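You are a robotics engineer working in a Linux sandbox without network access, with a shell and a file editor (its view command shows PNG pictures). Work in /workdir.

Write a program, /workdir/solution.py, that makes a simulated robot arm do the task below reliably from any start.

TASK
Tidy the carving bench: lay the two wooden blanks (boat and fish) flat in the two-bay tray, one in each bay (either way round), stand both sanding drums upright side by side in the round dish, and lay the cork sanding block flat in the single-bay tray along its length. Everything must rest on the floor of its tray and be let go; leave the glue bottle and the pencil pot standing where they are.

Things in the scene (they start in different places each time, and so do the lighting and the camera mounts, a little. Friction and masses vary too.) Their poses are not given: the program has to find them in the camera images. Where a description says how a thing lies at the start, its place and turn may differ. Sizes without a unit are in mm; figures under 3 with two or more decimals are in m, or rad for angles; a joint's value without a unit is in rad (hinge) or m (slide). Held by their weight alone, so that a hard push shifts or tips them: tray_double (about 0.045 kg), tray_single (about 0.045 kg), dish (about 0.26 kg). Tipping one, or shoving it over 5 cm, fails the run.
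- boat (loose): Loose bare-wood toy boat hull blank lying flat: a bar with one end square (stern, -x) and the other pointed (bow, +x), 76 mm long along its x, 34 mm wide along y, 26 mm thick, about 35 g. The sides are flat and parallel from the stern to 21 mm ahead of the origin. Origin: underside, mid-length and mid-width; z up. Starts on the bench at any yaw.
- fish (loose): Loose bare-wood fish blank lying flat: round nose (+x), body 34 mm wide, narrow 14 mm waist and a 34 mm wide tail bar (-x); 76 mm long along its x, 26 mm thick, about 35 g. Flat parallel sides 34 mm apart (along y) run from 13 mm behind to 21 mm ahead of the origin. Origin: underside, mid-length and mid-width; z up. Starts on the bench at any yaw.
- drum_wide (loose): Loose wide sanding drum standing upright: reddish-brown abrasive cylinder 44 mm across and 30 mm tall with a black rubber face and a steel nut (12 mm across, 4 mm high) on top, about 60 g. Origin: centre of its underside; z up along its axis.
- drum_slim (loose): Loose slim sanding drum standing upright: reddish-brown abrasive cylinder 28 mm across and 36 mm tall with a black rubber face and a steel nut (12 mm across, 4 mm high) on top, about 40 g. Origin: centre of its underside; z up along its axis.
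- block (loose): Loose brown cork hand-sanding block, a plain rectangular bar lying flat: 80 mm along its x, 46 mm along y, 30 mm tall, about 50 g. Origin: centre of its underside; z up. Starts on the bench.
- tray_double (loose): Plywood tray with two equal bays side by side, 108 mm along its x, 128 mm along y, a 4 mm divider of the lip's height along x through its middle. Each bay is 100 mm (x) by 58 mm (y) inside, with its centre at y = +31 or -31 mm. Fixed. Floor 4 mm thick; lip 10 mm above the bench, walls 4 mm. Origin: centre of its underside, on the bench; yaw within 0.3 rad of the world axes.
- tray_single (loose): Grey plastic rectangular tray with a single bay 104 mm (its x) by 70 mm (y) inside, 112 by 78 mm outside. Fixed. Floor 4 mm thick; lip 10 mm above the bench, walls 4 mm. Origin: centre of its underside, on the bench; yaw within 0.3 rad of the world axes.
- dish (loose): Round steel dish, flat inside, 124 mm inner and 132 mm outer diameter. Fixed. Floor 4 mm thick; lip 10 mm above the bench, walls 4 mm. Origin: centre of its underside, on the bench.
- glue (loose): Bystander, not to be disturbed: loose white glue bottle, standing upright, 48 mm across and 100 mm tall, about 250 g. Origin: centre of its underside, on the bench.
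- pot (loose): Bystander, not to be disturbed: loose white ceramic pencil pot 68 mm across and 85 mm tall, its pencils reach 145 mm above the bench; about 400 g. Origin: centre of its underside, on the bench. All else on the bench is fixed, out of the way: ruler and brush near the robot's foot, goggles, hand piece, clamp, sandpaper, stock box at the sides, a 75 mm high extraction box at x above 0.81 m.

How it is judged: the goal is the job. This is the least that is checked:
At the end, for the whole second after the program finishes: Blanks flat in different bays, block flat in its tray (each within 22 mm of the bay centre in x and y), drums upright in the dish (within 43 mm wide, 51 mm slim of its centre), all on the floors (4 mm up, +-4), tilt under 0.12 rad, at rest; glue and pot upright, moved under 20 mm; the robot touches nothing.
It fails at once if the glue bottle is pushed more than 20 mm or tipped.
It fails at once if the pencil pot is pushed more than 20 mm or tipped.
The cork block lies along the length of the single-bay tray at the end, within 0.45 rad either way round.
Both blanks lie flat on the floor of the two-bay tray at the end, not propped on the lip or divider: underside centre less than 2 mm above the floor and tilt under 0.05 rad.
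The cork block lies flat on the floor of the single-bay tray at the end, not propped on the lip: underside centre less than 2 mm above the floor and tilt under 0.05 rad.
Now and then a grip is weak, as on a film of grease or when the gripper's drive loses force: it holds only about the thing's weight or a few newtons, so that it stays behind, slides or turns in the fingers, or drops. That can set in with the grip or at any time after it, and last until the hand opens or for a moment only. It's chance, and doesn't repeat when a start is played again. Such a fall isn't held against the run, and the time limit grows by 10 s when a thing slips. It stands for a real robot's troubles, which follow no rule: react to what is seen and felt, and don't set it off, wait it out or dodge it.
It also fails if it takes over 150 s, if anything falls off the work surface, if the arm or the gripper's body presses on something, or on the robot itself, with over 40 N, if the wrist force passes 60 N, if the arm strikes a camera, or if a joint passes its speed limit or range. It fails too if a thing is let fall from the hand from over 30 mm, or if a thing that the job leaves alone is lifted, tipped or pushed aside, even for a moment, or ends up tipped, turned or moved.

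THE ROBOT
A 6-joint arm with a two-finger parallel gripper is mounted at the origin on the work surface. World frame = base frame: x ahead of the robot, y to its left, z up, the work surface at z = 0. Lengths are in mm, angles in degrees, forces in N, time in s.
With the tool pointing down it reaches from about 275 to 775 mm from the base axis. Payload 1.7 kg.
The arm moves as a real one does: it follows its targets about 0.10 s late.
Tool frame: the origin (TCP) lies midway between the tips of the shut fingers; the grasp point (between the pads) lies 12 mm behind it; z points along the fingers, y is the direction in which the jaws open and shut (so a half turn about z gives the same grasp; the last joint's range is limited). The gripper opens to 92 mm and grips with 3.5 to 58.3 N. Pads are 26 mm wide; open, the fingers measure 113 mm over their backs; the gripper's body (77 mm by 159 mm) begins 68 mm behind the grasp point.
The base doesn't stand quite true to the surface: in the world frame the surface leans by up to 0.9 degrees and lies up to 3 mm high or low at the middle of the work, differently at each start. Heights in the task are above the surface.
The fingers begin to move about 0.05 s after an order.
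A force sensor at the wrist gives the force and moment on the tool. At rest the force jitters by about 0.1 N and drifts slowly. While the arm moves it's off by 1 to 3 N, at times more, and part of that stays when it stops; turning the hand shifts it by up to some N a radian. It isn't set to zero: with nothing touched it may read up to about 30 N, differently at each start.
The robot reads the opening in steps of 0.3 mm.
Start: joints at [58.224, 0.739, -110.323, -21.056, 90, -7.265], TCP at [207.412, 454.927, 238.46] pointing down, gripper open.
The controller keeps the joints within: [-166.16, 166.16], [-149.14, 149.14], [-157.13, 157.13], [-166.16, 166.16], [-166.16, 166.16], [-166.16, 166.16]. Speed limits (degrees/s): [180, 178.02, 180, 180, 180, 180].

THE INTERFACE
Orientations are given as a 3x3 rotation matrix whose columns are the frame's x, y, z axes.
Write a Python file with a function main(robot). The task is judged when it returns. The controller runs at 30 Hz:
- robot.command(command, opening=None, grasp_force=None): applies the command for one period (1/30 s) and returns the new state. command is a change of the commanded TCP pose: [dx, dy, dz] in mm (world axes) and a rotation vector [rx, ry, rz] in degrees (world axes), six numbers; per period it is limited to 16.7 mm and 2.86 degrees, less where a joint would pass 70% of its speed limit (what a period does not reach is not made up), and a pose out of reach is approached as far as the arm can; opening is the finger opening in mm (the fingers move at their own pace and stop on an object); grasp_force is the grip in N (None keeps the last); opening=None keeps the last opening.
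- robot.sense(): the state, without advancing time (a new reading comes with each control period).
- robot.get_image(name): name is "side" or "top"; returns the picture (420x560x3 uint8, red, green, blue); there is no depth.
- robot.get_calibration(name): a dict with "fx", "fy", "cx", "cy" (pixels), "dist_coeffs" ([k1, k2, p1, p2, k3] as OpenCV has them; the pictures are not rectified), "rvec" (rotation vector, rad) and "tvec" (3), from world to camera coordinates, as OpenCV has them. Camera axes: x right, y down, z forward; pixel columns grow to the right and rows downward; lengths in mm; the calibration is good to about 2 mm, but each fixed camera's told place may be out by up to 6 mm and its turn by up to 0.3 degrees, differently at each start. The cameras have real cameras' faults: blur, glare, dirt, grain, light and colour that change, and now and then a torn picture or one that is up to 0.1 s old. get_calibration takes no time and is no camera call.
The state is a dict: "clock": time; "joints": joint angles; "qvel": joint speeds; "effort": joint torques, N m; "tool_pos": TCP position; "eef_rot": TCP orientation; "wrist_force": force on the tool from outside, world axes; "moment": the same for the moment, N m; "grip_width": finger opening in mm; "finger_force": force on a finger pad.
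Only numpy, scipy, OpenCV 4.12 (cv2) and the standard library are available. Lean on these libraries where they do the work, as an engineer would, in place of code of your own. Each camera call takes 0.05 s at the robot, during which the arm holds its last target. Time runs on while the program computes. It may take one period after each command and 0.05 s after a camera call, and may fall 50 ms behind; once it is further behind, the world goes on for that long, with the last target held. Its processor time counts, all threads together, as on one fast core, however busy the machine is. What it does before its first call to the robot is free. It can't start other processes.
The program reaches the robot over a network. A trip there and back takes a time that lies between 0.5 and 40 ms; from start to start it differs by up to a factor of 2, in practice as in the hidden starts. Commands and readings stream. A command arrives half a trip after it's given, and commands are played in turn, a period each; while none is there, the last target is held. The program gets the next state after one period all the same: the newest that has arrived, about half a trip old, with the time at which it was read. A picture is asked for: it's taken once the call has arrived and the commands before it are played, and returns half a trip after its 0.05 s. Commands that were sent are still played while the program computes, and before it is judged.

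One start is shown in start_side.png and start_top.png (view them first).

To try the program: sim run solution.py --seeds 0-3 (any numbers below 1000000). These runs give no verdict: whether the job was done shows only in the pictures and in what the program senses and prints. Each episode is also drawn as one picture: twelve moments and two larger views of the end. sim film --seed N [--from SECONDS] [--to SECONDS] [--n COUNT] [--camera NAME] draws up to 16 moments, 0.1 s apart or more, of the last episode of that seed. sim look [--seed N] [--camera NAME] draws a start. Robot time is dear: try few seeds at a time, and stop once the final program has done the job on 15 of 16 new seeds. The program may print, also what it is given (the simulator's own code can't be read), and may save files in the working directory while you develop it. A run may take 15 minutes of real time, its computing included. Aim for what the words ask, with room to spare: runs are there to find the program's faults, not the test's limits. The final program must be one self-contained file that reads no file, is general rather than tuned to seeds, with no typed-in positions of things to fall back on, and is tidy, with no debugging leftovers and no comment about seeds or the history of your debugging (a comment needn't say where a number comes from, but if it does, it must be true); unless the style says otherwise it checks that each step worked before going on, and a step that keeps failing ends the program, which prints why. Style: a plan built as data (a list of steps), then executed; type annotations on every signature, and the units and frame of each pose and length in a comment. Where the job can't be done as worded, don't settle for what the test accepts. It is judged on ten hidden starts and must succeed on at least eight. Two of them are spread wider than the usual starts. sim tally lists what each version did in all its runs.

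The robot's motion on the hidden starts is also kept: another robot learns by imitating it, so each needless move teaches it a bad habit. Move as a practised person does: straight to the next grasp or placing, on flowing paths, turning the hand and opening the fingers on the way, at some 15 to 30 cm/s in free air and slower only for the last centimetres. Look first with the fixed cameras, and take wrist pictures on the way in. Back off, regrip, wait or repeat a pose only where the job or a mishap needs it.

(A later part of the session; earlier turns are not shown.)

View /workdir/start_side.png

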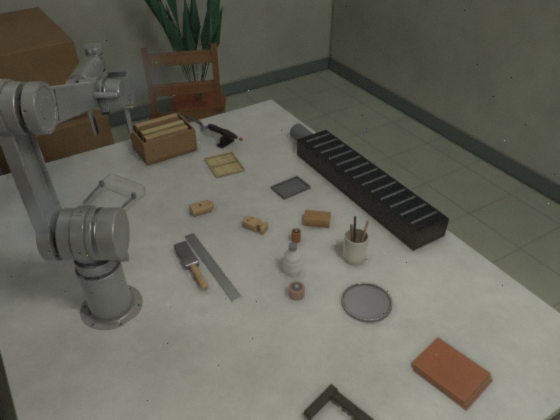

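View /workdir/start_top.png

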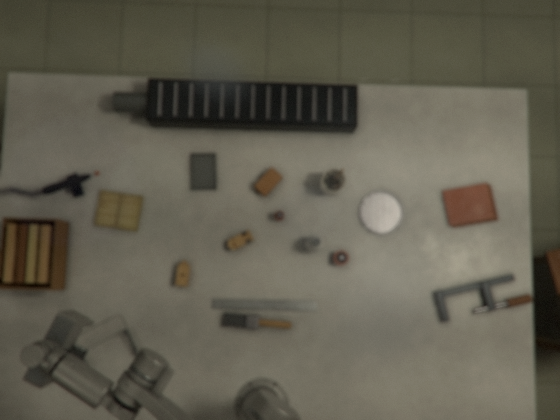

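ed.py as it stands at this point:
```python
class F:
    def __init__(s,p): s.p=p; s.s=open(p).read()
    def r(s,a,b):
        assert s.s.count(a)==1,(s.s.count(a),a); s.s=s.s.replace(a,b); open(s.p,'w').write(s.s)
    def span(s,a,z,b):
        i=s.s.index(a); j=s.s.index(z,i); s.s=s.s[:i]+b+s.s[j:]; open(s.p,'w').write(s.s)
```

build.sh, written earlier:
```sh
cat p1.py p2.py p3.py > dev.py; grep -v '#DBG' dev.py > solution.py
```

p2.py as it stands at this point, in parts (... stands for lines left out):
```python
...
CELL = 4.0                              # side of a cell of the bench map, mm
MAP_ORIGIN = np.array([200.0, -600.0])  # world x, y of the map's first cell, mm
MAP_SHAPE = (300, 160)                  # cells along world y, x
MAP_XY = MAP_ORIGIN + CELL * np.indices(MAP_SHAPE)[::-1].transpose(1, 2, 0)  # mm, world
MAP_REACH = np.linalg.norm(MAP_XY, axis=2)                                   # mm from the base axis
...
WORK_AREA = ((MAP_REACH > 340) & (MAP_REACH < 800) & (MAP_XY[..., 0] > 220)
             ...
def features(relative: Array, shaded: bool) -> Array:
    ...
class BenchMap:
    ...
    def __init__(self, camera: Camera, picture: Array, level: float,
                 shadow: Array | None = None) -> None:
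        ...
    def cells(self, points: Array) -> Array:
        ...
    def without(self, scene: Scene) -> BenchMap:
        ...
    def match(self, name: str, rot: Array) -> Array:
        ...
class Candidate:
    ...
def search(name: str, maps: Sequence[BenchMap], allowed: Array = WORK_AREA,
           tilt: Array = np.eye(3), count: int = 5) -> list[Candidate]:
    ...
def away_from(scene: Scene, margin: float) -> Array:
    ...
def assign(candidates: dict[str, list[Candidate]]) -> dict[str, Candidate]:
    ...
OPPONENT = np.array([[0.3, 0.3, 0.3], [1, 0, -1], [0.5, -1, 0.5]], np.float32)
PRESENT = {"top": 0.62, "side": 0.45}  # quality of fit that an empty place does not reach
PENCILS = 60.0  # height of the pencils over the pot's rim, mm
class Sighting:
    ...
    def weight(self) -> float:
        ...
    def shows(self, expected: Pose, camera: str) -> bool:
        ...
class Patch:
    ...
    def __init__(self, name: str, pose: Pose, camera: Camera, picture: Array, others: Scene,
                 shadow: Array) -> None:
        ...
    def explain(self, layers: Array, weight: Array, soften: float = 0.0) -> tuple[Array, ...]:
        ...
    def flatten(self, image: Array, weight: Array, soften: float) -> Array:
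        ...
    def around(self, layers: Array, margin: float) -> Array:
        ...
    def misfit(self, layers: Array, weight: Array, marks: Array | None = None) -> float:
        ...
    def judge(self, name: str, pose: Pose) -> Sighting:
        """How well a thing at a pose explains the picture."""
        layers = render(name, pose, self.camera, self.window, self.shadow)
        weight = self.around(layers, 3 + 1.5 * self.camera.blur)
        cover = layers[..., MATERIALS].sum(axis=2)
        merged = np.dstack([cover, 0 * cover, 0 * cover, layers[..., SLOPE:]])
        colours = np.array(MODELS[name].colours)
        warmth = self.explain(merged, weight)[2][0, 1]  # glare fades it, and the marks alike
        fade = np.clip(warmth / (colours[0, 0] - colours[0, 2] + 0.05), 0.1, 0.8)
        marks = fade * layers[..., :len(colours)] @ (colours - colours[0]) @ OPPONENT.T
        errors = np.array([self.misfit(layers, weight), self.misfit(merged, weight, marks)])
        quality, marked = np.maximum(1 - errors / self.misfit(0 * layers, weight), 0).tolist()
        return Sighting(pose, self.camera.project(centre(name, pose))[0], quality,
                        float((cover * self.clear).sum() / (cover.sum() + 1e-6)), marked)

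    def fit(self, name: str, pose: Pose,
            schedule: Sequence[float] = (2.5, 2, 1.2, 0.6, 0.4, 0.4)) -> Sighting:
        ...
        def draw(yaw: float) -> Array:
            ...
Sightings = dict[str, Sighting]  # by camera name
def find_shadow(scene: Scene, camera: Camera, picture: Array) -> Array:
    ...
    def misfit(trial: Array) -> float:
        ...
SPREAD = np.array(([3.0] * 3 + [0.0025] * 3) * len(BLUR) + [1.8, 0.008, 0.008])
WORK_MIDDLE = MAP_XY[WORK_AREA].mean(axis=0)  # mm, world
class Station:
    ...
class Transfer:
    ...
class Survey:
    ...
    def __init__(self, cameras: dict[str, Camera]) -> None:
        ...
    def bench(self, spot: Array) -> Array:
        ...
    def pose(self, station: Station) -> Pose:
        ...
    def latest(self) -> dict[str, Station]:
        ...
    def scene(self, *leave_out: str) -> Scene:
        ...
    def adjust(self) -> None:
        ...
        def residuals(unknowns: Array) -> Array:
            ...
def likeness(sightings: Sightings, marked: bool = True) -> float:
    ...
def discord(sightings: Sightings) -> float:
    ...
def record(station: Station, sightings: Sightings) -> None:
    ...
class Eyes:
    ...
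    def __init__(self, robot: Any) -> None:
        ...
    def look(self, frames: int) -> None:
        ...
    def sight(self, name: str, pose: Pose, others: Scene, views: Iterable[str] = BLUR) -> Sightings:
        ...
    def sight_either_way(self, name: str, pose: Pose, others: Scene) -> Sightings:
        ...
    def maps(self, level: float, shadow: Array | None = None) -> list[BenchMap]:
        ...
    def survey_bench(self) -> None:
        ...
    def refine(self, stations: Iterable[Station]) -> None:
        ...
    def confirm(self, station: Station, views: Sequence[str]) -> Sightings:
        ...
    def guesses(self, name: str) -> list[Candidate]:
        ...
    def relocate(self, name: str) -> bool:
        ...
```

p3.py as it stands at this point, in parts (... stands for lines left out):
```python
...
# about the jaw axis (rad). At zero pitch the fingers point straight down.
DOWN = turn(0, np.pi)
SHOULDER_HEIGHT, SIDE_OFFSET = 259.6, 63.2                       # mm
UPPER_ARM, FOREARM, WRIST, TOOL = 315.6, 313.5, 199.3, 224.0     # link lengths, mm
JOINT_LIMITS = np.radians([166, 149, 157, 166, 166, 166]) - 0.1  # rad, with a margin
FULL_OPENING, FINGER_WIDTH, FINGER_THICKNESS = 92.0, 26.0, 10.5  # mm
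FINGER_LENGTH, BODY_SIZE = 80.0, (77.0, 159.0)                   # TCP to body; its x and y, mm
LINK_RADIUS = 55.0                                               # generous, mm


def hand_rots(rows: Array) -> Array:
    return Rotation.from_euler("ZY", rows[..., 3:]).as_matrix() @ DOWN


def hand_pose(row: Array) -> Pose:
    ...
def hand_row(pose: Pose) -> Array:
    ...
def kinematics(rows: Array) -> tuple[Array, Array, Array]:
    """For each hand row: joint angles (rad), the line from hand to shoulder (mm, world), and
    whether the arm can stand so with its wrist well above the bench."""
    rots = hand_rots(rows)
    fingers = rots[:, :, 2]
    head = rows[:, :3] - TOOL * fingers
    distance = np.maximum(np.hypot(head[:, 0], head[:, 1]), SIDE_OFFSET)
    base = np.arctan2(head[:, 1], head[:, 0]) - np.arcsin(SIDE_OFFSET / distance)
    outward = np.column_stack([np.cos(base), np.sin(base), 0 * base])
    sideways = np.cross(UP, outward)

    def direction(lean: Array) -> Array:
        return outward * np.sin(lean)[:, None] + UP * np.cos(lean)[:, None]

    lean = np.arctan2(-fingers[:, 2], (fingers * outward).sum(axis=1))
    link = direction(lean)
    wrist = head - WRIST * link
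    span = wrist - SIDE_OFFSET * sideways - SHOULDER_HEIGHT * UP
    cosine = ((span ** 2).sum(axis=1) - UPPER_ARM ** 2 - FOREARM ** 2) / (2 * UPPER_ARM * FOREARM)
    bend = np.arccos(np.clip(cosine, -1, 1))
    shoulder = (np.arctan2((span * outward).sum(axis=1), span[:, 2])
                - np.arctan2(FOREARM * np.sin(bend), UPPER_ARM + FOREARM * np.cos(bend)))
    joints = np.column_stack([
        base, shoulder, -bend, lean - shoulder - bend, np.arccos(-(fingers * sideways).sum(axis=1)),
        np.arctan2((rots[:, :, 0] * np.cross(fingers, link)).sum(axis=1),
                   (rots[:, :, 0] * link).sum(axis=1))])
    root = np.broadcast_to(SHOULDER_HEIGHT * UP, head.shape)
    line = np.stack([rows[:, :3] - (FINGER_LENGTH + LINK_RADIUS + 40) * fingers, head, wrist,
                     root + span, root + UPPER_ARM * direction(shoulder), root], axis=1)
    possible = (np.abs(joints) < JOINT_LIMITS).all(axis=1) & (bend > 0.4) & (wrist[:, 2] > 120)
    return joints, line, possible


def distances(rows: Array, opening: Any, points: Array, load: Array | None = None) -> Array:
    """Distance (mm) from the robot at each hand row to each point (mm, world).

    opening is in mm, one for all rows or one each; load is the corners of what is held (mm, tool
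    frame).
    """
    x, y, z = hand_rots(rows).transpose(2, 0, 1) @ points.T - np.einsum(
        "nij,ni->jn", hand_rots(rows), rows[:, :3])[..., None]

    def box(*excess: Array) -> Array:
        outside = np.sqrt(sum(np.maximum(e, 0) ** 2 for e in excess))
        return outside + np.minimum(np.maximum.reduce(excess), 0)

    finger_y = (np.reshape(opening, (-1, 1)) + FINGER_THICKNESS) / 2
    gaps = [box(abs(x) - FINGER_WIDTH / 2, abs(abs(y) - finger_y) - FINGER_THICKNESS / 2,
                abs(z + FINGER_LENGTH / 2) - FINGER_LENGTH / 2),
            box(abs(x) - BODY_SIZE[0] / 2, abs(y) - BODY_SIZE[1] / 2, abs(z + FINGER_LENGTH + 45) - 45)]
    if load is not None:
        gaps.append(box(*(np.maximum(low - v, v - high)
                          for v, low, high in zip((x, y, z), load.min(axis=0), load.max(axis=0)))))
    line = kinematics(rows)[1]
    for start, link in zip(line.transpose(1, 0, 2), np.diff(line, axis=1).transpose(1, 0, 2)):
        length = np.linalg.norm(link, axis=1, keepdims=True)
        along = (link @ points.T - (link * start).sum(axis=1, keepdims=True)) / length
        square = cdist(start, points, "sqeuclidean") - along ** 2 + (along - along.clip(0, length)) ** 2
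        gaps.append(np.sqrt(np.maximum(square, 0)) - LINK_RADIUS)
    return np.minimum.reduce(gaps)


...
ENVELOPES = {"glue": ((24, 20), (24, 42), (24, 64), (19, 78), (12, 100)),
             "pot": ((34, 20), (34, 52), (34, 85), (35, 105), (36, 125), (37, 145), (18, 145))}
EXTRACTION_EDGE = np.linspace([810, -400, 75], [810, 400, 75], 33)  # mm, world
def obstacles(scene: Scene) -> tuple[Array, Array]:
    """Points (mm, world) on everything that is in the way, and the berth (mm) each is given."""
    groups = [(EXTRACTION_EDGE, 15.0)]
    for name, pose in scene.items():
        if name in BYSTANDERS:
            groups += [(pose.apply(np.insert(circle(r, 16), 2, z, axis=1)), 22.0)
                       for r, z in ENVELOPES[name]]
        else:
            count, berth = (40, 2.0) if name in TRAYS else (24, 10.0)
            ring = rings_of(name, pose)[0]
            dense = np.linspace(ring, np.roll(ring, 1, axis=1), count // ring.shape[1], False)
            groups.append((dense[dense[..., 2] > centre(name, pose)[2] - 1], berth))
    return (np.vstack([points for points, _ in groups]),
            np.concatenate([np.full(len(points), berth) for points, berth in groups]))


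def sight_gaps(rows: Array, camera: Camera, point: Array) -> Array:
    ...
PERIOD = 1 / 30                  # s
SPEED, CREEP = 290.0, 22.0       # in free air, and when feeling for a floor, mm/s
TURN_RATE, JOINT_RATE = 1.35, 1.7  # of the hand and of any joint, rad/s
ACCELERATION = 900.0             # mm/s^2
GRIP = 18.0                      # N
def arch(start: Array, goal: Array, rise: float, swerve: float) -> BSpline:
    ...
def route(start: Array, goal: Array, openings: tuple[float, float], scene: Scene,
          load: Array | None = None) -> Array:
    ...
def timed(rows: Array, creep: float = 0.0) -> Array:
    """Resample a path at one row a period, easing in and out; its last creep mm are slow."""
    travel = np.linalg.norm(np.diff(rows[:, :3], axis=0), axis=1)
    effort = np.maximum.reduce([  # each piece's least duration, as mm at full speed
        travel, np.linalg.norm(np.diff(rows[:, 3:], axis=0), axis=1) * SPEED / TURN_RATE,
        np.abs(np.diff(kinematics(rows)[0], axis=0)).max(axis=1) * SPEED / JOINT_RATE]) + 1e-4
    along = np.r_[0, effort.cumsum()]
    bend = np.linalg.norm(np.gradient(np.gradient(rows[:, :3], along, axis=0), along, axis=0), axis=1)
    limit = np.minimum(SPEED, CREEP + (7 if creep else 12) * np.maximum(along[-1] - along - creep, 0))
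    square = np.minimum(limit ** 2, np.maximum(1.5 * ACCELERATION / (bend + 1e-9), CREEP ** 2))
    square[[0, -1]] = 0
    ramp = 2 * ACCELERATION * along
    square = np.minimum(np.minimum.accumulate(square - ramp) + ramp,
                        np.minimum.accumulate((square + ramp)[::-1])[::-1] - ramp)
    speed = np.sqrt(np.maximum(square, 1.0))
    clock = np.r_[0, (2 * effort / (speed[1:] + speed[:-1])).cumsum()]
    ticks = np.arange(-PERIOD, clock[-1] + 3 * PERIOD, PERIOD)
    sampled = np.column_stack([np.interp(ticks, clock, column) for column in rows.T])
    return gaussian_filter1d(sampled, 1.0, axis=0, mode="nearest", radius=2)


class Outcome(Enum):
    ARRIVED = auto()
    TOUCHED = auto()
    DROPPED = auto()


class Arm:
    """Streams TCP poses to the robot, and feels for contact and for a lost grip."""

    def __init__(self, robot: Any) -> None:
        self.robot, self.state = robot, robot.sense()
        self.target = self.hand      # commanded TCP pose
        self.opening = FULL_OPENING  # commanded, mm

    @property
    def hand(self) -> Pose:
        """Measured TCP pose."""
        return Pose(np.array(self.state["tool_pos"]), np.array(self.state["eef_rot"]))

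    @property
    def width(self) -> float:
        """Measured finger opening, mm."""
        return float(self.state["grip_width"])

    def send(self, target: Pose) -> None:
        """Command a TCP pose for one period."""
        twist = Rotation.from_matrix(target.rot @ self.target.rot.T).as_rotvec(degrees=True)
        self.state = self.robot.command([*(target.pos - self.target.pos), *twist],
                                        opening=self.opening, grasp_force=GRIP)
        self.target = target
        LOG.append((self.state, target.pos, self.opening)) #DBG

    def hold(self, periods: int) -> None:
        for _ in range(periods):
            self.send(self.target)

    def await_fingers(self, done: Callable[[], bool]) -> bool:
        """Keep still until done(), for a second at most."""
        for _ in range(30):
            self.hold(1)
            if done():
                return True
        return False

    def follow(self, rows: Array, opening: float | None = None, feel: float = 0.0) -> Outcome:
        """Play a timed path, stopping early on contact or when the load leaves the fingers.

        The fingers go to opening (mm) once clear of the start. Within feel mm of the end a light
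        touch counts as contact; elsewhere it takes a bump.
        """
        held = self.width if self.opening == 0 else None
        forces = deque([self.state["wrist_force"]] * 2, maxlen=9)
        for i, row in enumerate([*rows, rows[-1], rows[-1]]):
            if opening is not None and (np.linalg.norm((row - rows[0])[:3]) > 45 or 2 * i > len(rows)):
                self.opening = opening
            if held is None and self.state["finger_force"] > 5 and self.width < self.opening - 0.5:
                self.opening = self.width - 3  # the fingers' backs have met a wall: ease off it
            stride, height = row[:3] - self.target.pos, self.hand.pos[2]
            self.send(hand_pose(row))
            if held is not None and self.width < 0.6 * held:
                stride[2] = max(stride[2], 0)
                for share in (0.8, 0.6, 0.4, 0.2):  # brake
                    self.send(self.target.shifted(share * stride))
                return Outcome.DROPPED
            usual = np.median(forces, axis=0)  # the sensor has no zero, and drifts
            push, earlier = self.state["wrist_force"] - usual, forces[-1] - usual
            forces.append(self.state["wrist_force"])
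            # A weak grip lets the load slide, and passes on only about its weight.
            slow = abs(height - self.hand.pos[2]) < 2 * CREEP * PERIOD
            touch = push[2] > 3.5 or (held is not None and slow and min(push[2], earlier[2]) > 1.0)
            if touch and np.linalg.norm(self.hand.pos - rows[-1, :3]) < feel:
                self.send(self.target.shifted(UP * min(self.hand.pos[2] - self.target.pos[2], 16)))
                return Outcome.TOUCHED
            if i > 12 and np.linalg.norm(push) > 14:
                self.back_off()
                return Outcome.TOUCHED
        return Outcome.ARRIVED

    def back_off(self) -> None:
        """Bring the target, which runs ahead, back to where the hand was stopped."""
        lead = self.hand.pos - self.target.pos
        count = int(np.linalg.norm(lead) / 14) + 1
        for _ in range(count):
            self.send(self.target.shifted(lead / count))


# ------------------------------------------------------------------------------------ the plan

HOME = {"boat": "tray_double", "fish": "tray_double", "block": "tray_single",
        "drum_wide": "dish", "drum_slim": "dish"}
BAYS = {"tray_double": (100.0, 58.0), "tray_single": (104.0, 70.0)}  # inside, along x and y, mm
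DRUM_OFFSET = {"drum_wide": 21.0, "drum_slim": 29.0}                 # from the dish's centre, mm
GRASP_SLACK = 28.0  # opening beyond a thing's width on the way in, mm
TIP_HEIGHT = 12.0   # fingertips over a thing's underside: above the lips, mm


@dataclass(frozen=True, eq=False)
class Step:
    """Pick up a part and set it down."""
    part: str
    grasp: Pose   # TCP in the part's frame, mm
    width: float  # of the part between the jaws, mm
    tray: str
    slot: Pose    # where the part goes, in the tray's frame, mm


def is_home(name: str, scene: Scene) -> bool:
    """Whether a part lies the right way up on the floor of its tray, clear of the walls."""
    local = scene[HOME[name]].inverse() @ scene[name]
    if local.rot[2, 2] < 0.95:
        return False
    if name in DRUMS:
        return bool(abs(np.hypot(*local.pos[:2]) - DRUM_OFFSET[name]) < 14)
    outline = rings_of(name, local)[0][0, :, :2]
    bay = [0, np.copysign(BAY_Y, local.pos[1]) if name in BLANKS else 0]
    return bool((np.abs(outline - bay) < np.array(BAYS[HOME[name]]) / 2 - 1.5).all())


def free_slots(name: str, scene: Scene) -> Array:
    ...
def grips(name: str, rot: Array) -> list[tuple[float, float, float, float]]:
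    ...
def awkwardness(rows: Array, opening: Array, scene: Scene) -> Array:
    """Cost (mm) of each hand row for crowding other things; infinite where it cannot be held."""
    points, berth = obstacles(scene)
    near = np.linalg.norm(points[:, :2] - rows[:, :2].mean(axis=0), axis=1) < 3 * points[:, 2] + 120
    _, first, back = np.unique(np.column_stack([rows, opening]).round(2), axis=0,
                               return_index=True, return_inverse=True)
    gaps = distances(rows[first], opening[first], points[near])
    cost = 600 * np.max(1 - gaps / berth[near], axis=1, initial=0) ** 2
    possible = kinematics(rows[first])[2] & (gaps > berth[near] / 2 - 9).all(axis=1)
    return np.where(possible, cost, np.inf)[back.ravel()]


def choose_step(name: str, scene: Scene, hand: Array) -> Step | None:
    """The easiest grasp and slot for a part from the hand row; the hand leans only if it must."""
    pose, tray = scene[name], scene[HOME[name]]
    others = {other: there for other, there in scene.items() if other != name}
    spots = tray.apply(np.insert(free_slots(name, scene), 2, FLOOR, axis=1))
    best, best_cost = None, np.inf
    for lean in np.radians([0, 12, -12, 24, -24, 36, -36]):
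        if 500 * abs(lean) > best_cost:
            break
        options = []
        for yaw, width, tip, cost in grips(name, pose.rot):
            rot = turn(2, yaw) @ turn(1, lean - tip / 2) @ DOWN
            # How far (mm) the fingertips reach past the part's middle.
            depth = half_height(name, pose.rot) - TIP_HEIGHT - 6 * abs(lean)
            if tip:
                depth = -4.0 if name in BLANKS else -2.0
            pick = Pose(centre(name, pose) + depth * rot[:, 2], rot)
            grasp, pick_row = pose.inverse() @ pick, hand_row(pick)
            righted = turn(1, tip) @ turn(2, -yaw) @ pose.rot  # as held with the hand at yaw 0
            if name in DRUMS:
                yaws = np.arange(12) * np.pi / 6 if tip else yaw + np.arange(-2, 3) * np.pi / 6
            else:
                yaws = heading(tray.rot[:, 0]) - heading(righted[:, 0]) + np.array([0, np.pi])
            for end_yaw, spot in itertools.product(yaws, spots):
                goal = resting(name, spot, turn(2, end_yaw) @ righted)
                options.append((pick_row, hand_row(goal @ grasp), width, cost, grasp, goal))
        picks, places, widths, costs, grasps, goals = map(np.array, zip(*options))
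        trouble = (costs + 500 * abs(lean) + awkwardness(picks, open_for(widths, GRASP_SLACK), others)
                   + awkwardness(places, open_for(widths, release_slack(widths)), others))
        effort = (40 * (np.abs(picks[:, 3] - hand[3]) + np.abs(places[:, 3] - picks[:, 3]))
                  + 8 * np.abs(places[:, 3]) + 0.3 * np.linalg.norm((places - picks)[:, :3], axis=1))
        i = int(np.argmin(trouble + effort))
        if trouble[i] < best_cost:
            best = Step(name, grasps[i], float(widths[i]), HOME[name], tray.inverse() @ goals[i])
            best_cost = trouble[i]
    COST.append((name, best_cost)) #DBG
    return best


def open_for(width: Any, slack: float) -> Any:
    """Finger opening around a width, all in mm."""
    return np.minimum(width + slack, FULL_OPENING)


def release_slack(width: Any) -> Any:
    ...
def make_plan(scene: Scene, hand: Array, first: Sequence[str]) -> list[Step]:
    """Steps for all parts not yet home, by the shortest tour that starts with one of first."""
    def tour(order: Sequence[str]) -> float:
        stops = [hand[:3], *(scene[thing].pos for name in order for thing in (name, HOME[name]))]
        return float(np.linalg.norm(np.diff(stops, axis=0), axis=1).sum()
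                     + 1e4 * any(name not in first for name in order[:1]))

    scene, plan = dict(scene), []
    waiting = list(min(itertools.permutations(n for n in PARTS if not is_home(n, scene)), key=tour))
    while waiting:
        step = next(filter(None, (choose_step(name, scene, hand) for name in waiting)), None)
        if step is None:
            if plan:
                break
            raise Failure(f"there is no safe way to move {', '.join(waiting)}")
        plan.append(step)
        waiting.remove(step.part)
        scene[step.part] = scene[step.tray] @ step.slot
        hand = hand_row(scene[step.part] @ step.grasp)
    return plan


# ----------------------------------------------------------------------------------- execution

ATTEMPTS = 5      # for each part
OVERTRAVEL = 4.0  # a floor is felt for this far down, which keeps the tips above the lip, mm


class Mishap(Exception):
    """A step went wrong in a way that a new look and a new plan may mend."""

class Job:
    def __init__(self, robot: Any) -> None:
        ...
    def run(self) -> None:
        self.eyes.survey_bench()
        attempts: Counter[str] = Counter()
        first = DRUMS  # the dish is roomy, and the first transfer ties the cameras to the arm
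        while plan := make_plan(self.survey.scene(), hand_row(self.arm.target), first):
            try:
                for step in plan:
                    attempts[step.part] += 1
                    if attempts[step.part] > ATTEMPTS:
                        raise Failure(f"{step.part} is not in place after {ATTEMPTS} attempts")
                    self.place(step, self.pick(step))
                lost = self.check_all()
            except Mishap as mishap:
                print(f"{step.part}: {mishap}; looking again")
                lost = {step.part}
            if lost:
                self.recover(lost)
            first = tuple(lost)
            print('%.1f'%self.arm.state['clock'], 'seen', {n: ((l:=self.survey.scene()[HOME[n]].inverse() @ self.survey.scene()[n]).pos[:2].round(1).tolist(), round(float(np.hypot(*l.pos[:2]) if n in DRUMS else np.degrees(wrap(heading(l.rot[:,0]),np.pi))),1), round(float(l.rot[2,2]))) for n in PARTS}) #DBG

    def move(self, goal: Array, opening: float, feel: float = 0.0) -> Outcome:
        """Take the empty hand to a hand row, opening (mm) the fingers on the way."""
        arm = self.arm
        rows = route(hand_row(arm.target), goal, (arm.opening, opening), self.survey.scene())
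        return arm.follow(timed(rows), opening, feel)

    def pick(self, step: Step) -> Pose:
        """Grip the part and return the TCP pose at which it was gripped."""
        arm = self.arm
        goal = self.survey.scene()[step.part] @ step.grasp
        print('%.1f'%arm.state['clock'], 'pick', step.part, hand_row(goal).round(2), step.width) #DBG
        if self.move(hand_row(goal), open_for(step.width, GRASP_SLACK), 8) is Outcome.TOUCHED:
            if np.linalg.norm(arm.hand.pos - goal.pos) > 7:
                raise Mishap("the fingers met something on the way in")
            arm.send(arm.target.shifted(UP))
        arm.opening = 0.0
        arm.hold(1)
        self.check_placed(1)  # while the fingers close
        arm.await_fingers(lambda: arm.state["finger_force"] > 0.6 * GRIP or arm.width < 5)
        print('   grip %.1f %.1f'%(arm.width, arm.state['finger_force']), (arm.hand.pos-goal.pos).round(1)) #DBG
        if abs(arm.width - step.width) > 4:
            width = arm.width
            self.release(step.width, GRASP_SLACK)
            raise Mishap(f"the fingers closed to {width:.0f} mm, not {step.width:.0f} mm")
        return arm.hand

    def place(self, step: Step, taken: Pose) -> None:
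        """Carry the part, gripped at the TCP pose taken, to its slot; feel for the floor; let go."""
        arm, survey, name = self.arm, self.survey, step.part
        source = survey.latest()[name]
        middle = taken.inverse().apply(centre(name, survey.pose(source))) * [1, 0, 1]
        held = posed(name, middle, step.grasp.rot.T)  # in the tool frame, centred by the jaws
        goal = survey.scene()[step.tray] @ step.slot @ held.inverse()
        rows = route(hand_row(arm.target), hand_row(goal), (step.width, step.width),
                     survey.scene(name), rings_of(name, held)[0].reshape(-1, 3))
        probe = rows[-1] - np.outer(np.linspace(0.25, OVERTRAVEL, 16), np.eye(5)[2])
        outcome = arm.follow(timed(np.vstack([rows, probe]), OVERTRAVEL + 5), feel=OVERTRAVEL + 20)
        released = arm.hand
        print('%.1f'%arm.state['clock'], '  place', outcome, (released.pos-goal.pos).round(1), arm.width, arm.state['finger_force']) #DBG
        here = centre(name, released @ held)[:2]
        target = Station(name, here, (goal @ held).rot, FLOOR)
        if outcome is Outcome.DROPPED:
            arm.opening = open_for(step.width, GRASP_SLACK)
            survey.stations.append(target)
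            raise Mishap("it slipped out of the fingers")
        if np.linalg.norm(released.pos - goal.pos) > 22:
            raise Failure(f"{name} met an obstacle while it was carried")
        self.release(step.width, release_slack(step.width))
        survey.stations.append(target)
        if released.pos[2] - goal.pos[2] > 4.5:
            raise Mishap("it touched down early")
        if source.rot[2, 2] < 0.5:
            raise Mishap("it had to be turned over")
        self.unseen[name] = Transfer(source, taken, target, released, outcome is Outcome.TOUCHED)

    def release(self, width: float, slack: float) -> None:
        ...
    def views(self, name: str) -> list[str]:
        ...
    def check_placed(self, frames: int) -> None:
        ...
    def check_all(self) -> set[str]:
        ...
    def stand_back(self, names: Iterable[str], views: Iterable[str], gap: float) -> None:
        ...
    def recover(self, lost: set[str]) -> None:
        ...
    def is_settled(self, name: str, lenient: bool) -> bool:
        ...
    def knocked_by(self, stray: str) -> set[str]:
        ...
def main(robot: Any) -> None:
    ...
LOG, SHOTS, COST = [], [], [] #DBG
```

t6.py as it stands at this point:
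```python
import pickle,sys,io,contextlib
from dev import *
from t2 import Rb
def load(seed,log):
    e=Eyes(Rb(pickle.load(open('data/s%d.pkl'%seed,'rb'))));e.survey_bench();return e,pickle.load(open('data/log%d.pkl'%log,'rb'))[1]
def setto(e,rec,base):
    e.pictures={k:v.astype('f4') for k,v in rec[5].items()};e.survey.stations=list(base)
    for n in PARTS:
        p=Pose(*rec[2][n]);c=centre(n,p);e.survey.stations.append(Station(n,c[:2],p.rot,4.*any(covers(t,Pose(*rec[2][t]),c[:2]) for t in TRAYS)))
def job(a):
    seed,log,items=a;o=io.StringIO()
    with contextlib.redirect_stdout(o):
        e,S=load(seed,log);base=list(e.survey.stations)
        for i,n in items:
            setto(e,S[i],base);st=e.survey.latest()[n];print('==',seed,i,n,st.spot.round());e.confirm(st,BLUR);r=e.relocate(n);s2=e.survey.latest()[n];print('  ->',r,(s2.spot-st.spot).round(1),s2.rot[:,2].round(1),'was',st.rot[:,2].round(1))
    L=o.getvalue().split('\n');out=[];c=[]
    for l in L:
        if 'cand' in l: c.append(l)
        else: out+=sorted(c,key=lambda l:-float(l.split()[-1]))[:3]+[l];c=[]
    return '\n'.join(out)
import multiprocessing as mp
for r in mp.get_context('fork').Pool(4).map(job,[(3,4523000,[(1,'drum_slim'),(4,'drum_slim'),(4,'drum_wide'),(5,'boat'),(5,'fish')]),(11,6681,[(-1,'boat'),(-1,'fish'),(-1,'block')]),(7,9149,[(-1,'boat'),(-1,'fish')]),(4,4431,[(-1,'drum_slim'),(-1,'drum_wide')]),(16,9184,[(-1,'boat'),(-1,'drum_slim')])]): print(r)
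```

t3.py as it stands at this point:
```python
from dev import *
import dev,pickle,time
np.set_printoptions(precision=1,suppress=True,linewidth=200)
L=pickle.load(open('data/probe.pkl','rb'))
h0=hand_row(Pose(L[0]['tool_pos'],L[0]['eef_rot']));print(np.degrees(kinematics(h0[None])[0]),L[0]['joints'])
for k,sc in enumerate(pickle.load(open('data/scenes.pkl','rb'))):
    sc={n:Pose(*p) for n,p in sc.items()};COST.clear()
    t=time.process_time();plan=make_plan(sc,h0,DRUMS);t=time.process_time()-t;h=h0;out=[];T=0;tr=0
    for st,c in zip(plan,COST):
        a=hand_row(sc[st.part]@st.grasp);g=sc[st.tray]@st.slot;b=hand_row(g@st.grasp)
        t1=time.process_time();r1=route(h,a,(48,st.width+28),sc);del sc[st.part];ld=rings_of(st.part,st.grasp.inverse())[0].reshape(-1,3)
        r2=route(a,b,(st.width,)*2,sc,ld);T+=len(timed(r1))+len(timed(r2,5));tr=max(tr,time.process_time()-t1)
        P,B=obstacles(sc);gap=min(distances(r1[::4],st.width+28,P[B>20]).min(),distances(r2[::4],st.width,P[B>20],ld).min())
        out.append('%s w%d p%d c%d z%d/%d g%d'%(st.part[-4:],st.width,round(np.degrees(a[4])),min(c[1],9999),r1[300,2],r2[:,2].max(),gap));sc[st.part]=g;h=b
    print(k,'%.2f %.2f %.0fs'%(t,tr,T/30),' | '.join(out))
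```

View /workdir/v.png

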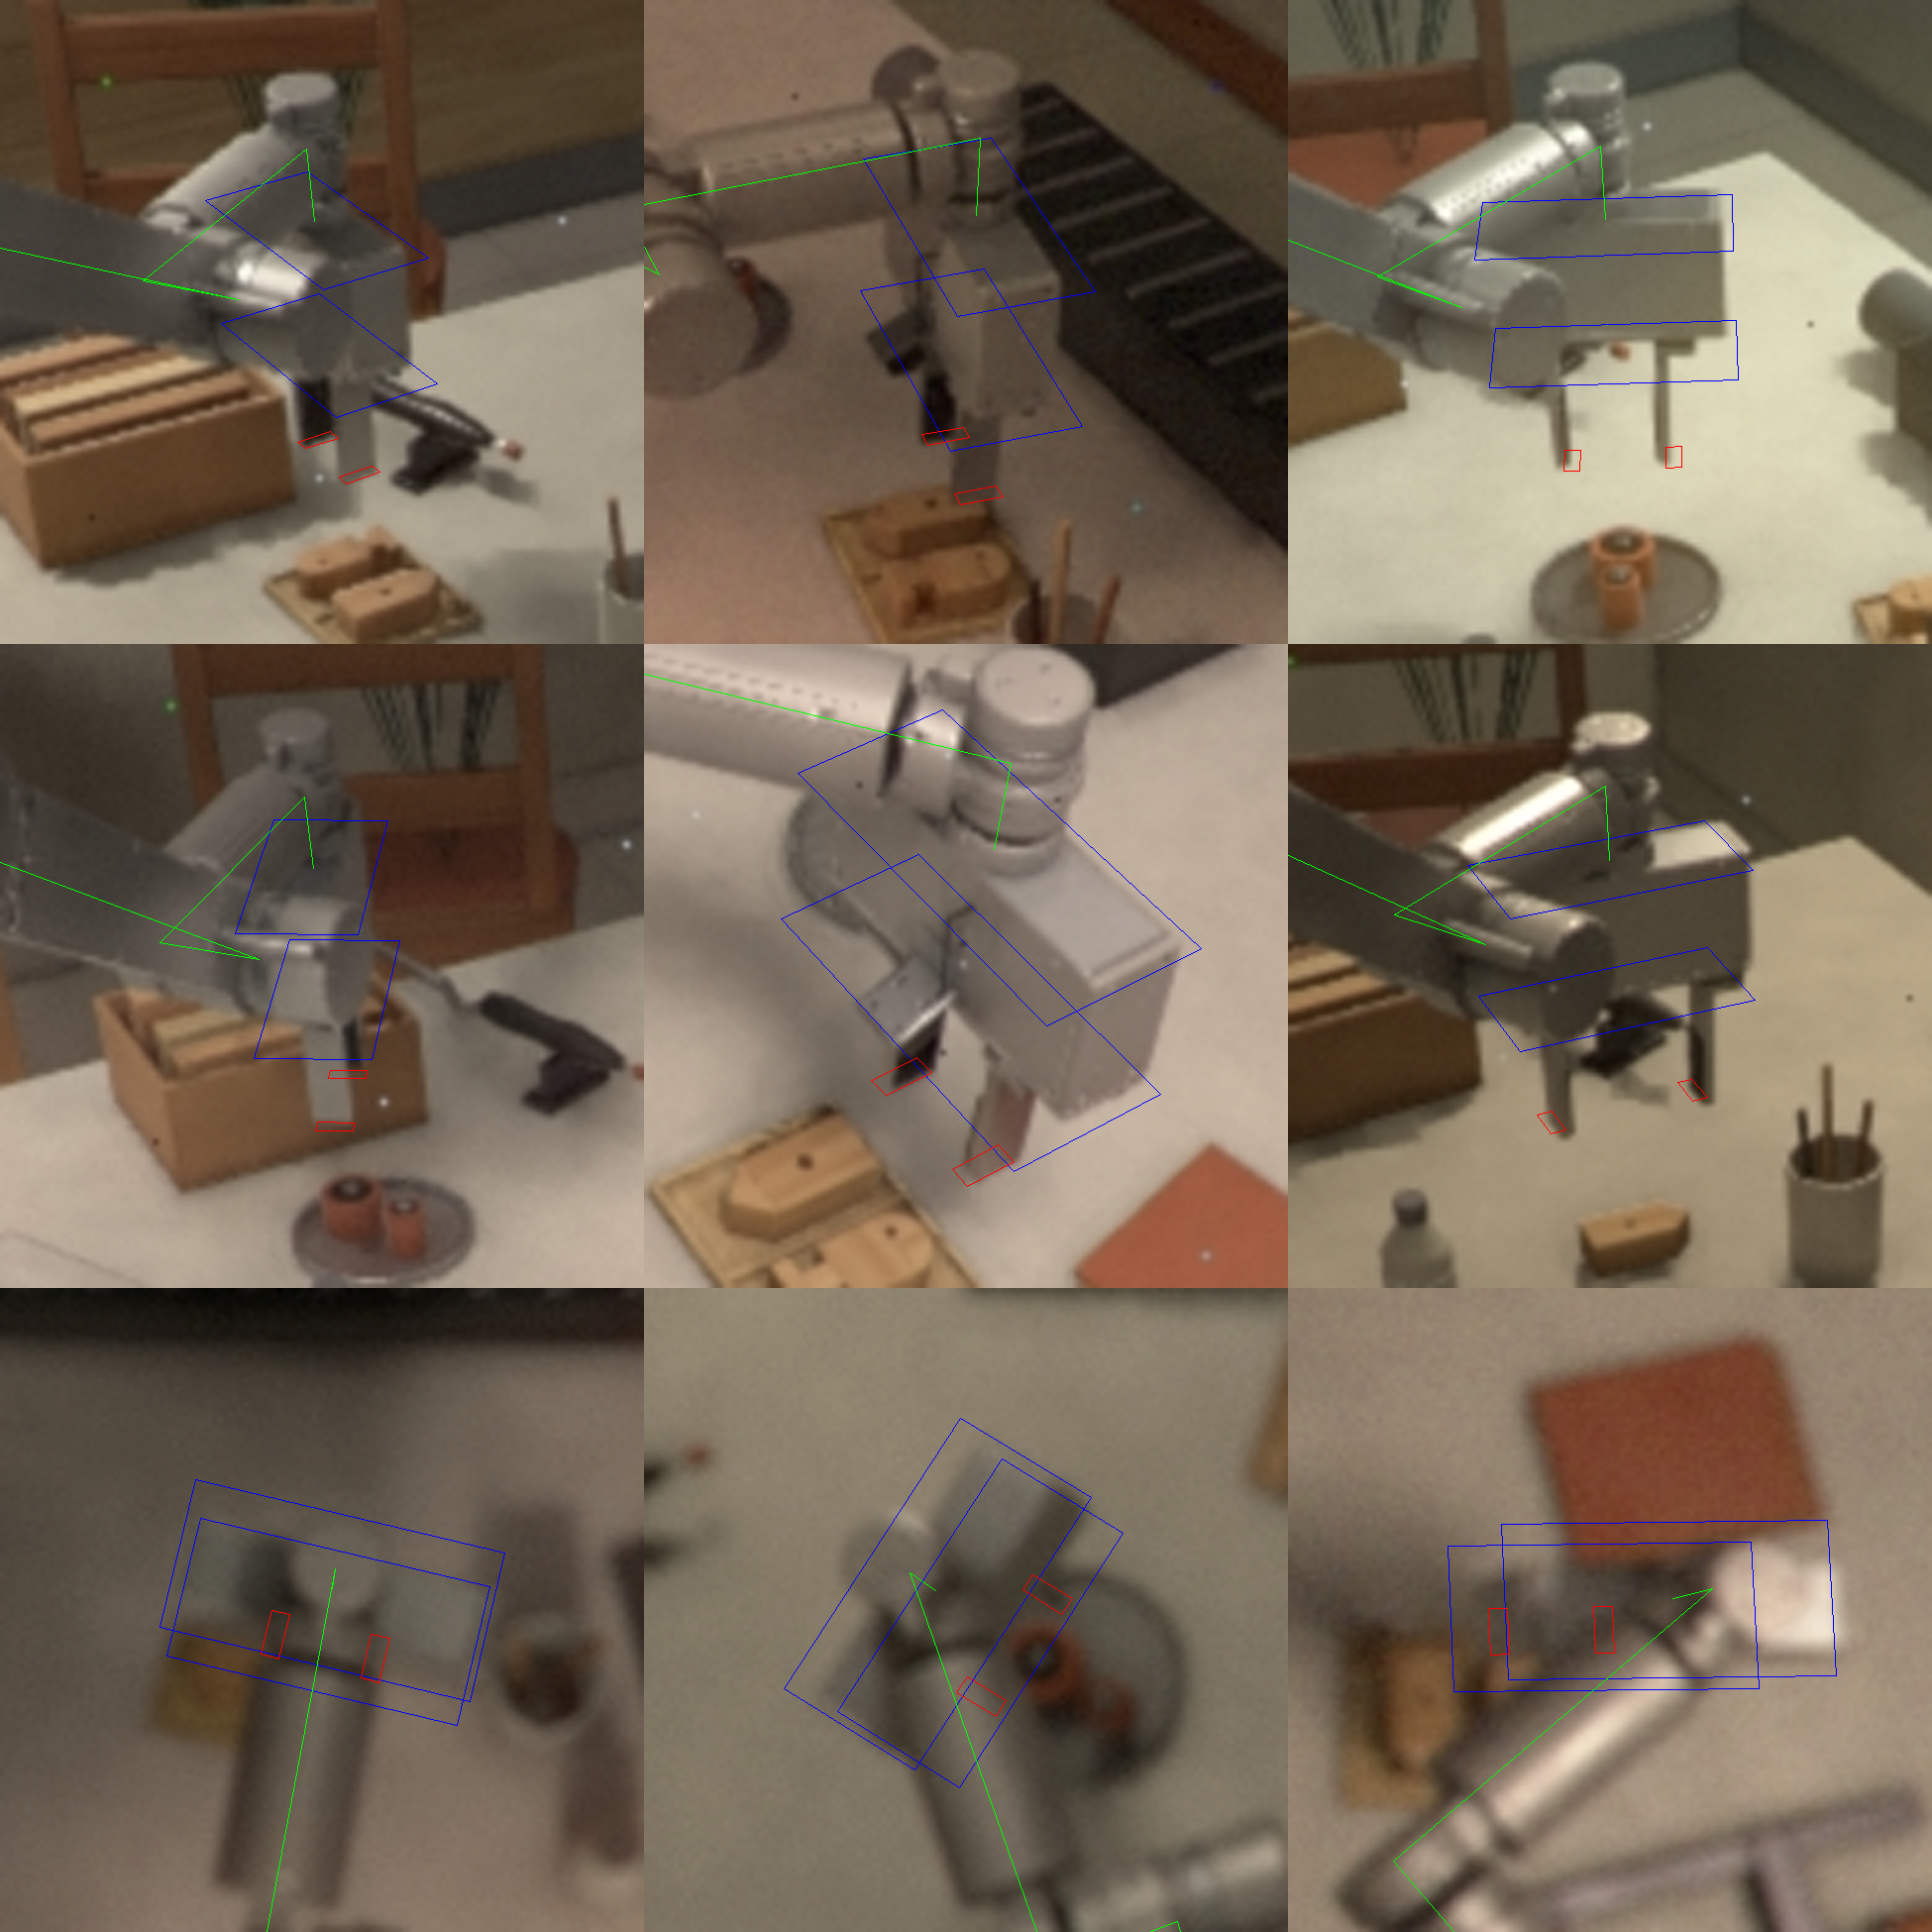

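```bash
cd /workdir; cp data/log4523.pkl data/log4523001.pkl; python3 - <<'E'
from ed import F
f=F('p2.py')
f.span("        merged = np.dstack(","        errors = np.array([self.misfit",'''        merged = layers.copy()  # the marks, material 1, lose a colour of their own
        merged[..., 0], merged[..., 1] = layers[..., 0] + layers[..., 1], 0
        main, mark = np.array(MODELS[name].colours * 2)[:2]
        warmth = self.explain(merged, weight)[2][0, 1]  # glare fades it, and the marks alike
        fade = np.clip(warmth / (main[0] - main[2] + 0.05), 0.1, 0.8)
        marks = fade * layers[..., 1:2] * (OPPONENT @ (mark - main))
''')
f.s=f.s.replace("main, mark =","body, mark =").replace("main[0] - main[2]","body[0] - body[2]").replace("mark - main","mark - body");open('p2.py','w').write(f.s)
f=F('p3.py')
f.r("LINK_RADIUS = 55.0 ","BRACKET_SIZE = (62.0, 60.0)                                      # along tool -x and along y, mm\nLINK_RADIUS = 55.0 ")
f.span("    gaps = [box(abs(x) - FINGER","    if load is not None:",'''    beside_body = abs(z + FINGER_LENGTH + 45) - 45
    gaps = [box(abs(x) - FINGER_WIDTH / 2, abs(abs(y) - finger_y) - FINGER_THICKNESS / 2,
                abs(z + FINGER_LENGTH / 2) - FINGER_LENGTH / 2),
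            box(abs(x) - BODY_SIZE[0] / 2, abs(y) - BODY_SIZE[1] / 2, beside_body),
            box(np.maximum(x, -x - BRACKET_SIZE[0]), abs(y) - BRACKET_SIZE[1] / 2, beside_body)]
''')
f.r('''            groups.append((dense[dense[..., 2] > centre(name, pose)[2] - 1], berth))''','''            upper = dense[dense[..., 2] > centre(name, pose)[2] - 1]
            groups.append((upper, berth))
            if name in PARTS:
                groups.append(((upper[::3] + upper.mean(axis=0)) / 2, berth))''')
f.r('''    possible = (np.abs(joints) < JOINT_LIMITS).all(axis=1) & (bend > 0.4) & (wrist[:, 2] > 120)
''','''    underside = np.array([[BODY_SIZE[0] / 2, 0, -FINGER_LENGTH], [-BRACKET_SIZE[0], 0, -FINGER_LENGTH]])
    possible = ((np.abs(joints) < JOINT_LIMITS).all(axis=1) & (bend > 0.4) & (wrist[:, 2] > 120)
                & (rots[:, 2] @ underside.T > 2).all(axis=1))
''')
f.r("whether the arm can stand so with its wrist well above the bench.","whether the arm can stand so, wrist well above the bench and gripper body above its TCP.")
f.r("(gaps > berth[near] / 2 - 9)","(gaps > np.minimum(berth[near] - 8.5, 3))")
f.span("    grasp: Pose   #","\n\ndef is_home",'''    grasp: Pose     # TCP in the part's frame, mm
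    width: float    # of the part between the jaws, mm
    opening: float  # of the fingers on the way in, mm
    tray: str
    slot: Pose      # where the part goes, in the tray's frame, mm
''')
f.span("def choose_step(","def open_for",'''def spare_spots(name: str, scene: Scene) -> Array:
    """The nearest few free places on the bench at which to set a part aside, mm, world."""
    free = WORK_AREA & away_from(scene, 85) & (np.abs(MAP_REACH - 540) < 130)
    free &= (MAP_XY[..., 0] > 380) & (np.abs(MAP_XY[..., 1]) < 400)
    spots = MAP_XY[::10, ::10][free[::10, ::10]]
    nearest = np.argsort(np.linalg.norm(spots - scene[name].pos[:2], axis=1))[:4]
    known = np.array([scene[thing].pos for thing in (*TRAYS, *BYSTANDERS)])  # all on the bench
    plane = np.linalg.lstsq(np.insert(known[:, :2], 2, 1, axis=1), known[:, 2], rcond=None)[0]
    return np.column_stack([spots[nearest], spots[nearest] @ plane[:2] + plane[2]])


def choose_step(name: str, scene: Scene, hand: Array, aside: bool = False) -> Step | None:
    """The easiest way, from the hand row, to move a part to its tray or aside onto the bench.

    The hand leans, opens less or grips lengthwise only where it would otherwise crowd something.
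    """
    pose, tray = scene[name], scene[HOME[name]]
    others = {other: there for other, there in scene.items() if other != name}
    if aside or pose.rot[2, 2] < -0.5:  # one that is upside down is first laid on its side
        spots = spare_spots(name, scene)
    else:
        spots = tray.apply(np.insert(free_slots(name, scene), 2, FLOOR, axis=1))
        strays = [centre(n, others[n]) for n in PARTS if n != name and not is_home(n, scene)]
        spots = [spot for spot in spots if all(np.linalg.norm(spot - s) > 50 for s in strays)]
    best, best_cost = None, np.inf
    for lean, slack in itertools.product(np.radians([0, 12, -12, 24, -24, 36, -36]), GRASP_SLACKS):
        handicap = 500 * abs(lean) + 5 * (GRASP_SLACKS[0] - slack)  # like all costs, as mm of travel
        if handicap > best_cost or not len(spots):
            continue
        options = []
        for yaw, width, tip, cost in grips(name, pose.rot):
            rot = turn(2, yaw) @ turn(1, lean - tip / 2) @ DOWN
            # How far (mm) the fingertips reach past the part's middle.
            depth = half_height(name, pose.rot) - TIP_HEIGHT - 6 * abs(lean)
            if tip:
                depth = -4.0 if name in BLANKS else 0.0
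            pick = Pose(centre(name, pose) + depth * rot[:, 2], rot)
            grasp, pick_row = pose.inverse() @ pick, hand_row(pick)
            righted = turn(1, tip) @ turn(2, -yaw) @ pose.rot  # as held with the hand at yaw 0
            if name in DRUMS:
                yaws = np.arange(8) * np.pi / 4 if tip else yaw + np.arange(-2, 3) * np.pi / 6
            else:
                yaws = heading(tray.rot[:, 0]) - heading(righted[:, 0]) + np.array([0, np.pi])
            for end_yaw, spot in itertools.product(yaws, spots):
                goal = resting(name, spot, turn(2, end_yaw) @ righted)
                options.append((pick_row, hand_row(goal @ grasp), width, cost, grasp, goal))
        picks, places, widths, costs, grasps, goals = map(np.array, zip(*options))
        trouble = (costs + handicap + awkwardness(picks, open_for(widths, slack), others)
                   + awkwardness(places, open_for(widths, release_slack(widths)), others))
        effort = (40 * (np.abs(picks[:, 3] - hand[3]) + np.abs(places[:, 3] - picks[:, 3]))
                  + 8 * np.abs(places[:, 3]) + 0.3 * np.linalg.norm((places - picks)[:, :3], axis=1))
        i = int(np.argmin(trouble + effort))
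        if trouble[i] < best_cost:
            best = Step(name, grasps[i], float(widths[i]), float(open_for(widths[i], slack)),
                        HOME[name], tray.inverse() @ goals[i])
            best_cost = trouble[i]
    COST.append((name, best_cost)) #DBG
    return best


''')
f.span("        if step is None:\n            if plan:","        scene[step.part] = scene",'''        if step is None:
            break
        plan.append(step)
        waiting.remove(step.part)
''')
f.r('''    return plan

''','''    if waiting and not plan:
        return [make_room(waiting[0], scene, hand)]
    return plan


def make_room(stuck: str, scene: Scene, hand: Array) -> Step:
    """A step that sets aside a part that crowds the stuck one, or failing that the stuck one."""
    near = [n for n in PARTS if n != stuck and np.linalg.norm(scene[n].pos - scene[stuck].pos) < 90]
    for name in (*near, stuck):
        if step := choose_step(name, scene, hand, aside=True):
            return step
    raise Failure(f"there is no safe way to move {stuck}")

''')
f.r("GRASP_SLACK = 28.0  # opening beyond a thing's width on the way in, mm\nTIP_HEIGHT = 12.0   #","GRASP_SLACKS = (28.0, 14.0)  # opening beyond a thing's width: usual, and in a tight place, mm\nTIP_HEIGHT = 12.0            #")
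f.r("        if self.move(hand_row(goal), open_for(step.width, GRASP_SLACK), 8) is Outcome.TOUCHED:","        if self.move(hand_row(goal), step.opening, 20.0 * wary) is Outcome.TOUCHED:")
f.r('''    def pick(self, step: Step) -> Pose:
        """Grip the part and return the TCP pose at which it was gripped."""''','''    def pick(self, step: Step, wary: bool) -> Pose:
        """Grip the part, feeling the way in if wary; return the TCP pose at which it is gripped."""''')
f.r("self.pick(step))","self.pick(step, wary=attempts[step.part] > 1))")
f.span("    def move(","    def pick(",'''    def move(self, goal: Array, opening: float, creep: float = 0.0) -> Outcome:
        """Take the empty hand to a hand row, the last creep mm slowly, and set the fingers to
        opening (mm) on the way."""
        arm = self.arm
        rows = route(hand_row(arm.target), goal, (arm.opening, opening), self.survey.scene())
        return arm.follow(timed(rows, creep), opening, feel=creep + 8)

''')
f.s=f.s.replace("GRASP_SLACK)","GRASP_SLACKS[0])")
f.r("arm.opening = open_for(step.width, GRASP_SLACKS[0])","arm.opening = step.opening")
f.r("CREEP + (7 if creep else 12) *","CREEP + 8 *")
f.r("ATTEMPTS = 5 ","ATTEMPTS = 6 ")
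f.span("        if source.rot[2, 2] < 0.5:","        self.unseen[name] = Tr",'''        if source.rot[2, 2] < 0.5:
            raise Mishap("it had to be turned over")
''')
E
sh build.sh; export OPENBLAS_NUM_THREADS=1; python3 - <<'E'
s=open('t6.py').read();s=s[:s.index('import multiproc')];exec(s)
print(job((3,4523001,[(i,r[0]) for i,r in enumerate(pickle.load(open('data/log4523001.pkl','rb'))[1]) if r[3] is None][:4])))
E
cat > t7.py <<'E'
from dev import *
import pickle,time,collections
rng=np.random.default_rng(0);res=collections.Counter();T=0
for k,s0 in enumerate(pickle.load(open('data/scenes.pkl','rb'))):
  for case in('slim lying','slim in dish','boat side','wide flipped'):
    sc={n:Pose(*p) for n,p in s0.items()};h=np.array([450,0,200,0,0.])
    n={'s':'drum_slim','b':'boat','w':'drum_wide'}[case[0]];p0=sc[n].pos
    for st in make_plan(sc,h,DRUMS): sc[st.part]=sc[st.tray]@st.slot
    sc[n]=resting(n,sc[n].pos if 'dish' in case else p0,turn(2,rng.uniform(0,6.3))@turn(0,np.pi if 'flip' in case else np.pi/2));c=0
    try:
        while c<7:
            t=time.process_time();plan=make_plan(sc,h,(n,));T=max(T,time.process_time()-t)
            if not plan: break
            for st in plan:
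                a=hand_row(sc[st.part]@st.grasp);g=sc[st.tray]@st.slot;b=hand_row(g@st.grasp)
                route(h,a,(40,st.opening),sc);del sc[st.part];route(a,b,(st.width,)*2,sc,rings_of(st.part,st.grasp.inverse())[0].reshape(-1,3));sc[st.part]=g;h=b;c+=1
        res[case,c]+=1
    except Failure as e: res[case,str(e)]+=1
for r in sorted(res.items(),key=str): print(r)
print(T)
E
python3 t7.py;python3 t3.py | grep -E "w76|w80|p-?[123]| g[0-9] |rror"
```

```text
== 3 0 drum_wide [ 549. -253.]
   confirm drum_wide {'top': (0.59, 0.58, 1.0, [17.7, 14.6, 1.8]), 'side': (0.82, 0.8, 1.0, [0.8, -4.7, -4.2])}
   cand drum_wide [0. 0. 1.] [ 496. -204.] 0.84 [(0.98, 0.97), (0.94, 0.85)] 8.56
   cand drum_wide [ 0.  0. -1.] [ 496. -204.] 0.84 [(0.93, 0.93), (0.6, 0.6)] 6.44
   cand drum_wide [ 1.  -0.3  0. ] [ 492. -208.] 0.76 [(0.95, 0.95), (0.6, 0.6)] 5.83
  -> True [-51.7  52.5] [0. 0. 1.] was [0. 0. 1.]
== 3 3 drum_slim [ 489. -373.]
   confirm drum_slim {'top': (0.64, 0.64, 1.0, [20.6, 9.2, 2.0]), 'side': (0.43, 0.42, 1.0, [3.8, -0.4, 2.1])}
   cand drum_slim [ 0.9 -0.5  0. ] [ 392. -348.] 0.84 [(0.91, 0.91), (0.98, 0.98)] 8.48
   cand drum_slim [ 0. -0. -1.] [ 388. -352.] 0.68 [(0.82, 0.82), (0.68, 0.68)] 4.34
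   cand drum_slim [0. 0. 1.] [ 388. -352.] 0.68 [(0.85, 0.83), (0.68, 0.68)] 4.06
  -> True [-95.1  28. ] [ 0.9 -0.5 -0. ] was [0. 0. 1.]
== 3 5 drum_slim [ 393. -345.]
   confirm drum_slim {'top': (0.92, 0.89, 1.0, [-0.5, 3.0, -0.0]), 'side': (0.72, 0.7, 1.0, [-0.2, -1.2, -1.3])}
   cand drum_slim [ 0.8 -0.6 -0. ] [ 388. -344.] 0.78 [(0.95, 0.95), (0.94, 0.94)] 8.55
   cand drum_slim [0. 0. 1.] [ 388. -344.] 0.62 [(0.92, 0.9), (0.7, 0.69)] 5.91
   cand drum_slim [-0. -0. -1.] [ 388. -344.] 0.62 [(0.91, 0.91), (0.67, 0.67)] 5.69
  -> True [1.  3.3] [ 0.8 -0.6  0. ] was [-0. -0.  1.]
== 3 7 drum_slim [ 628. -362.]
   confirm drum_slim {'top': (0.98, 0.98, 0.99, [1.0, 2.2, 0.1]), 'side': (0.94, 0.92, 1.0, [1.8, 3.2, 4.4])}
   cand drum_slim [0. 0. 1.] [ 628. -364.] 0.59 [(0.98, 0.98), (0.94, 0.92)] 8.71
   cand drum_slim [-0. -0. -1.] [ 628. -364.] 0.59 [(0.97, 0.97), (0.93, 0.93)] 8.29
   cand drum_slim [0. 0. 1.] [ 628. -362.] 0.3 [(0.98, 0.98), (0.94, 0.92)] 7.62
  -> True [1.5 2.9] [0. 0. 1.] was [-0. -0.  1.]

(('boat side', 'there is no safe way to move boat'), 13)
(('boat side', 1), 15)
(('slim in dish', 'there is no clear path for the hand'), 1)
(('slim in dish', 1), 6)
(('slim in dish', 3), 8)
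(('slim in dish', 7), 13)
(('slim lying', 'there is no safe way to move drum_slim'), 3)
(('slim lying', 1), 21)
(('slim lying', 2), 3)
(('slim lying', 7), 1)
(('wide flipped', 'there is no clear path for the hand'), 1)
(('wide flipped', 'there is no safe way to move drum_wide'), 8)
(('wide flipped', 2), 17)
(('wide flipped', 3), 2)
0.3002634360000016
4 0.12 0.19 24s wide w44 p0 c0 z155/58 g296 | boat w34 p0 c0 z72/57 g74 | slim w28 p0 c27 z72/57 g18 | lock w80 p0 c350 z72/197 g28 | fish w34 p0 c120 z88/88 g11
5 0.11 0.12 27s slim w28 p0 c0 z175/59 g24 | lock w80 p0 c350 z67/82 g30 | wide w44 p0 c0 z68/53 g30 | fish w34 p0 c0 z71/56 g72 | boat w34 p0 c0 z68/83 g66
7 0.10 0.25 27s slim w28 p0 c13 z162/57 g18 | fish w34 p0 c0 z75/60 g39 | boat w76 p0 c366 z109/109 g18 | lock w46 p0 c0 z195/55 g18 | wide w44 p0 c0 z68/83 g46
11 0.11 0.19 24s slim w28 p0 c0 z154/57 g41 | fish w34 p0 c100 z71/56 g12 | boat w34 p0 c0 z72/57 g41 | lock w46 p36 c419 z91/91 g11 | wide w44 p0 c0 z72/87 g39
13 0.07 0.07 21s wide w44 p0 c0 z154/57 g56 | slim w28 p0 c17 z72/57 g68 | boat w34 p0 c0 z72/57 g39 | fish w34 p0 c0 z74/59 g106 | lock w46 p12 c125 z72/57 g16
18 0.08 0.32 25s slim w28 p0 c0 z153/54 g57 | boat w34 p0 c0 z71/56 g88 | fish w34 p0 c0 z71/56 g51 | lock w46 p24 c244 z113/113 g14 | wide w44 p0 c0 z73/88 g41
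21 0.10 0.26 26s wide w44 p0 c0 z155/59 g34 | boat w34 p0 c0 z71/56 g26 | slim w28 p0 c14 z72/87 g26 | fish w34 p0 c0 z70/110 g32 | lock w46 p-24 c287 z75/115 g12
27 0.11 0.36 23s wide w44 p0 c0 z155/58 g129 | fish w34 p0 c0 z71/56 g38 | lock w46 p0 c0 z72/57 g81 | boat w34 p-24 c286 z87/112 g12 | slim w28 p0 c18 z72/87 g18
```

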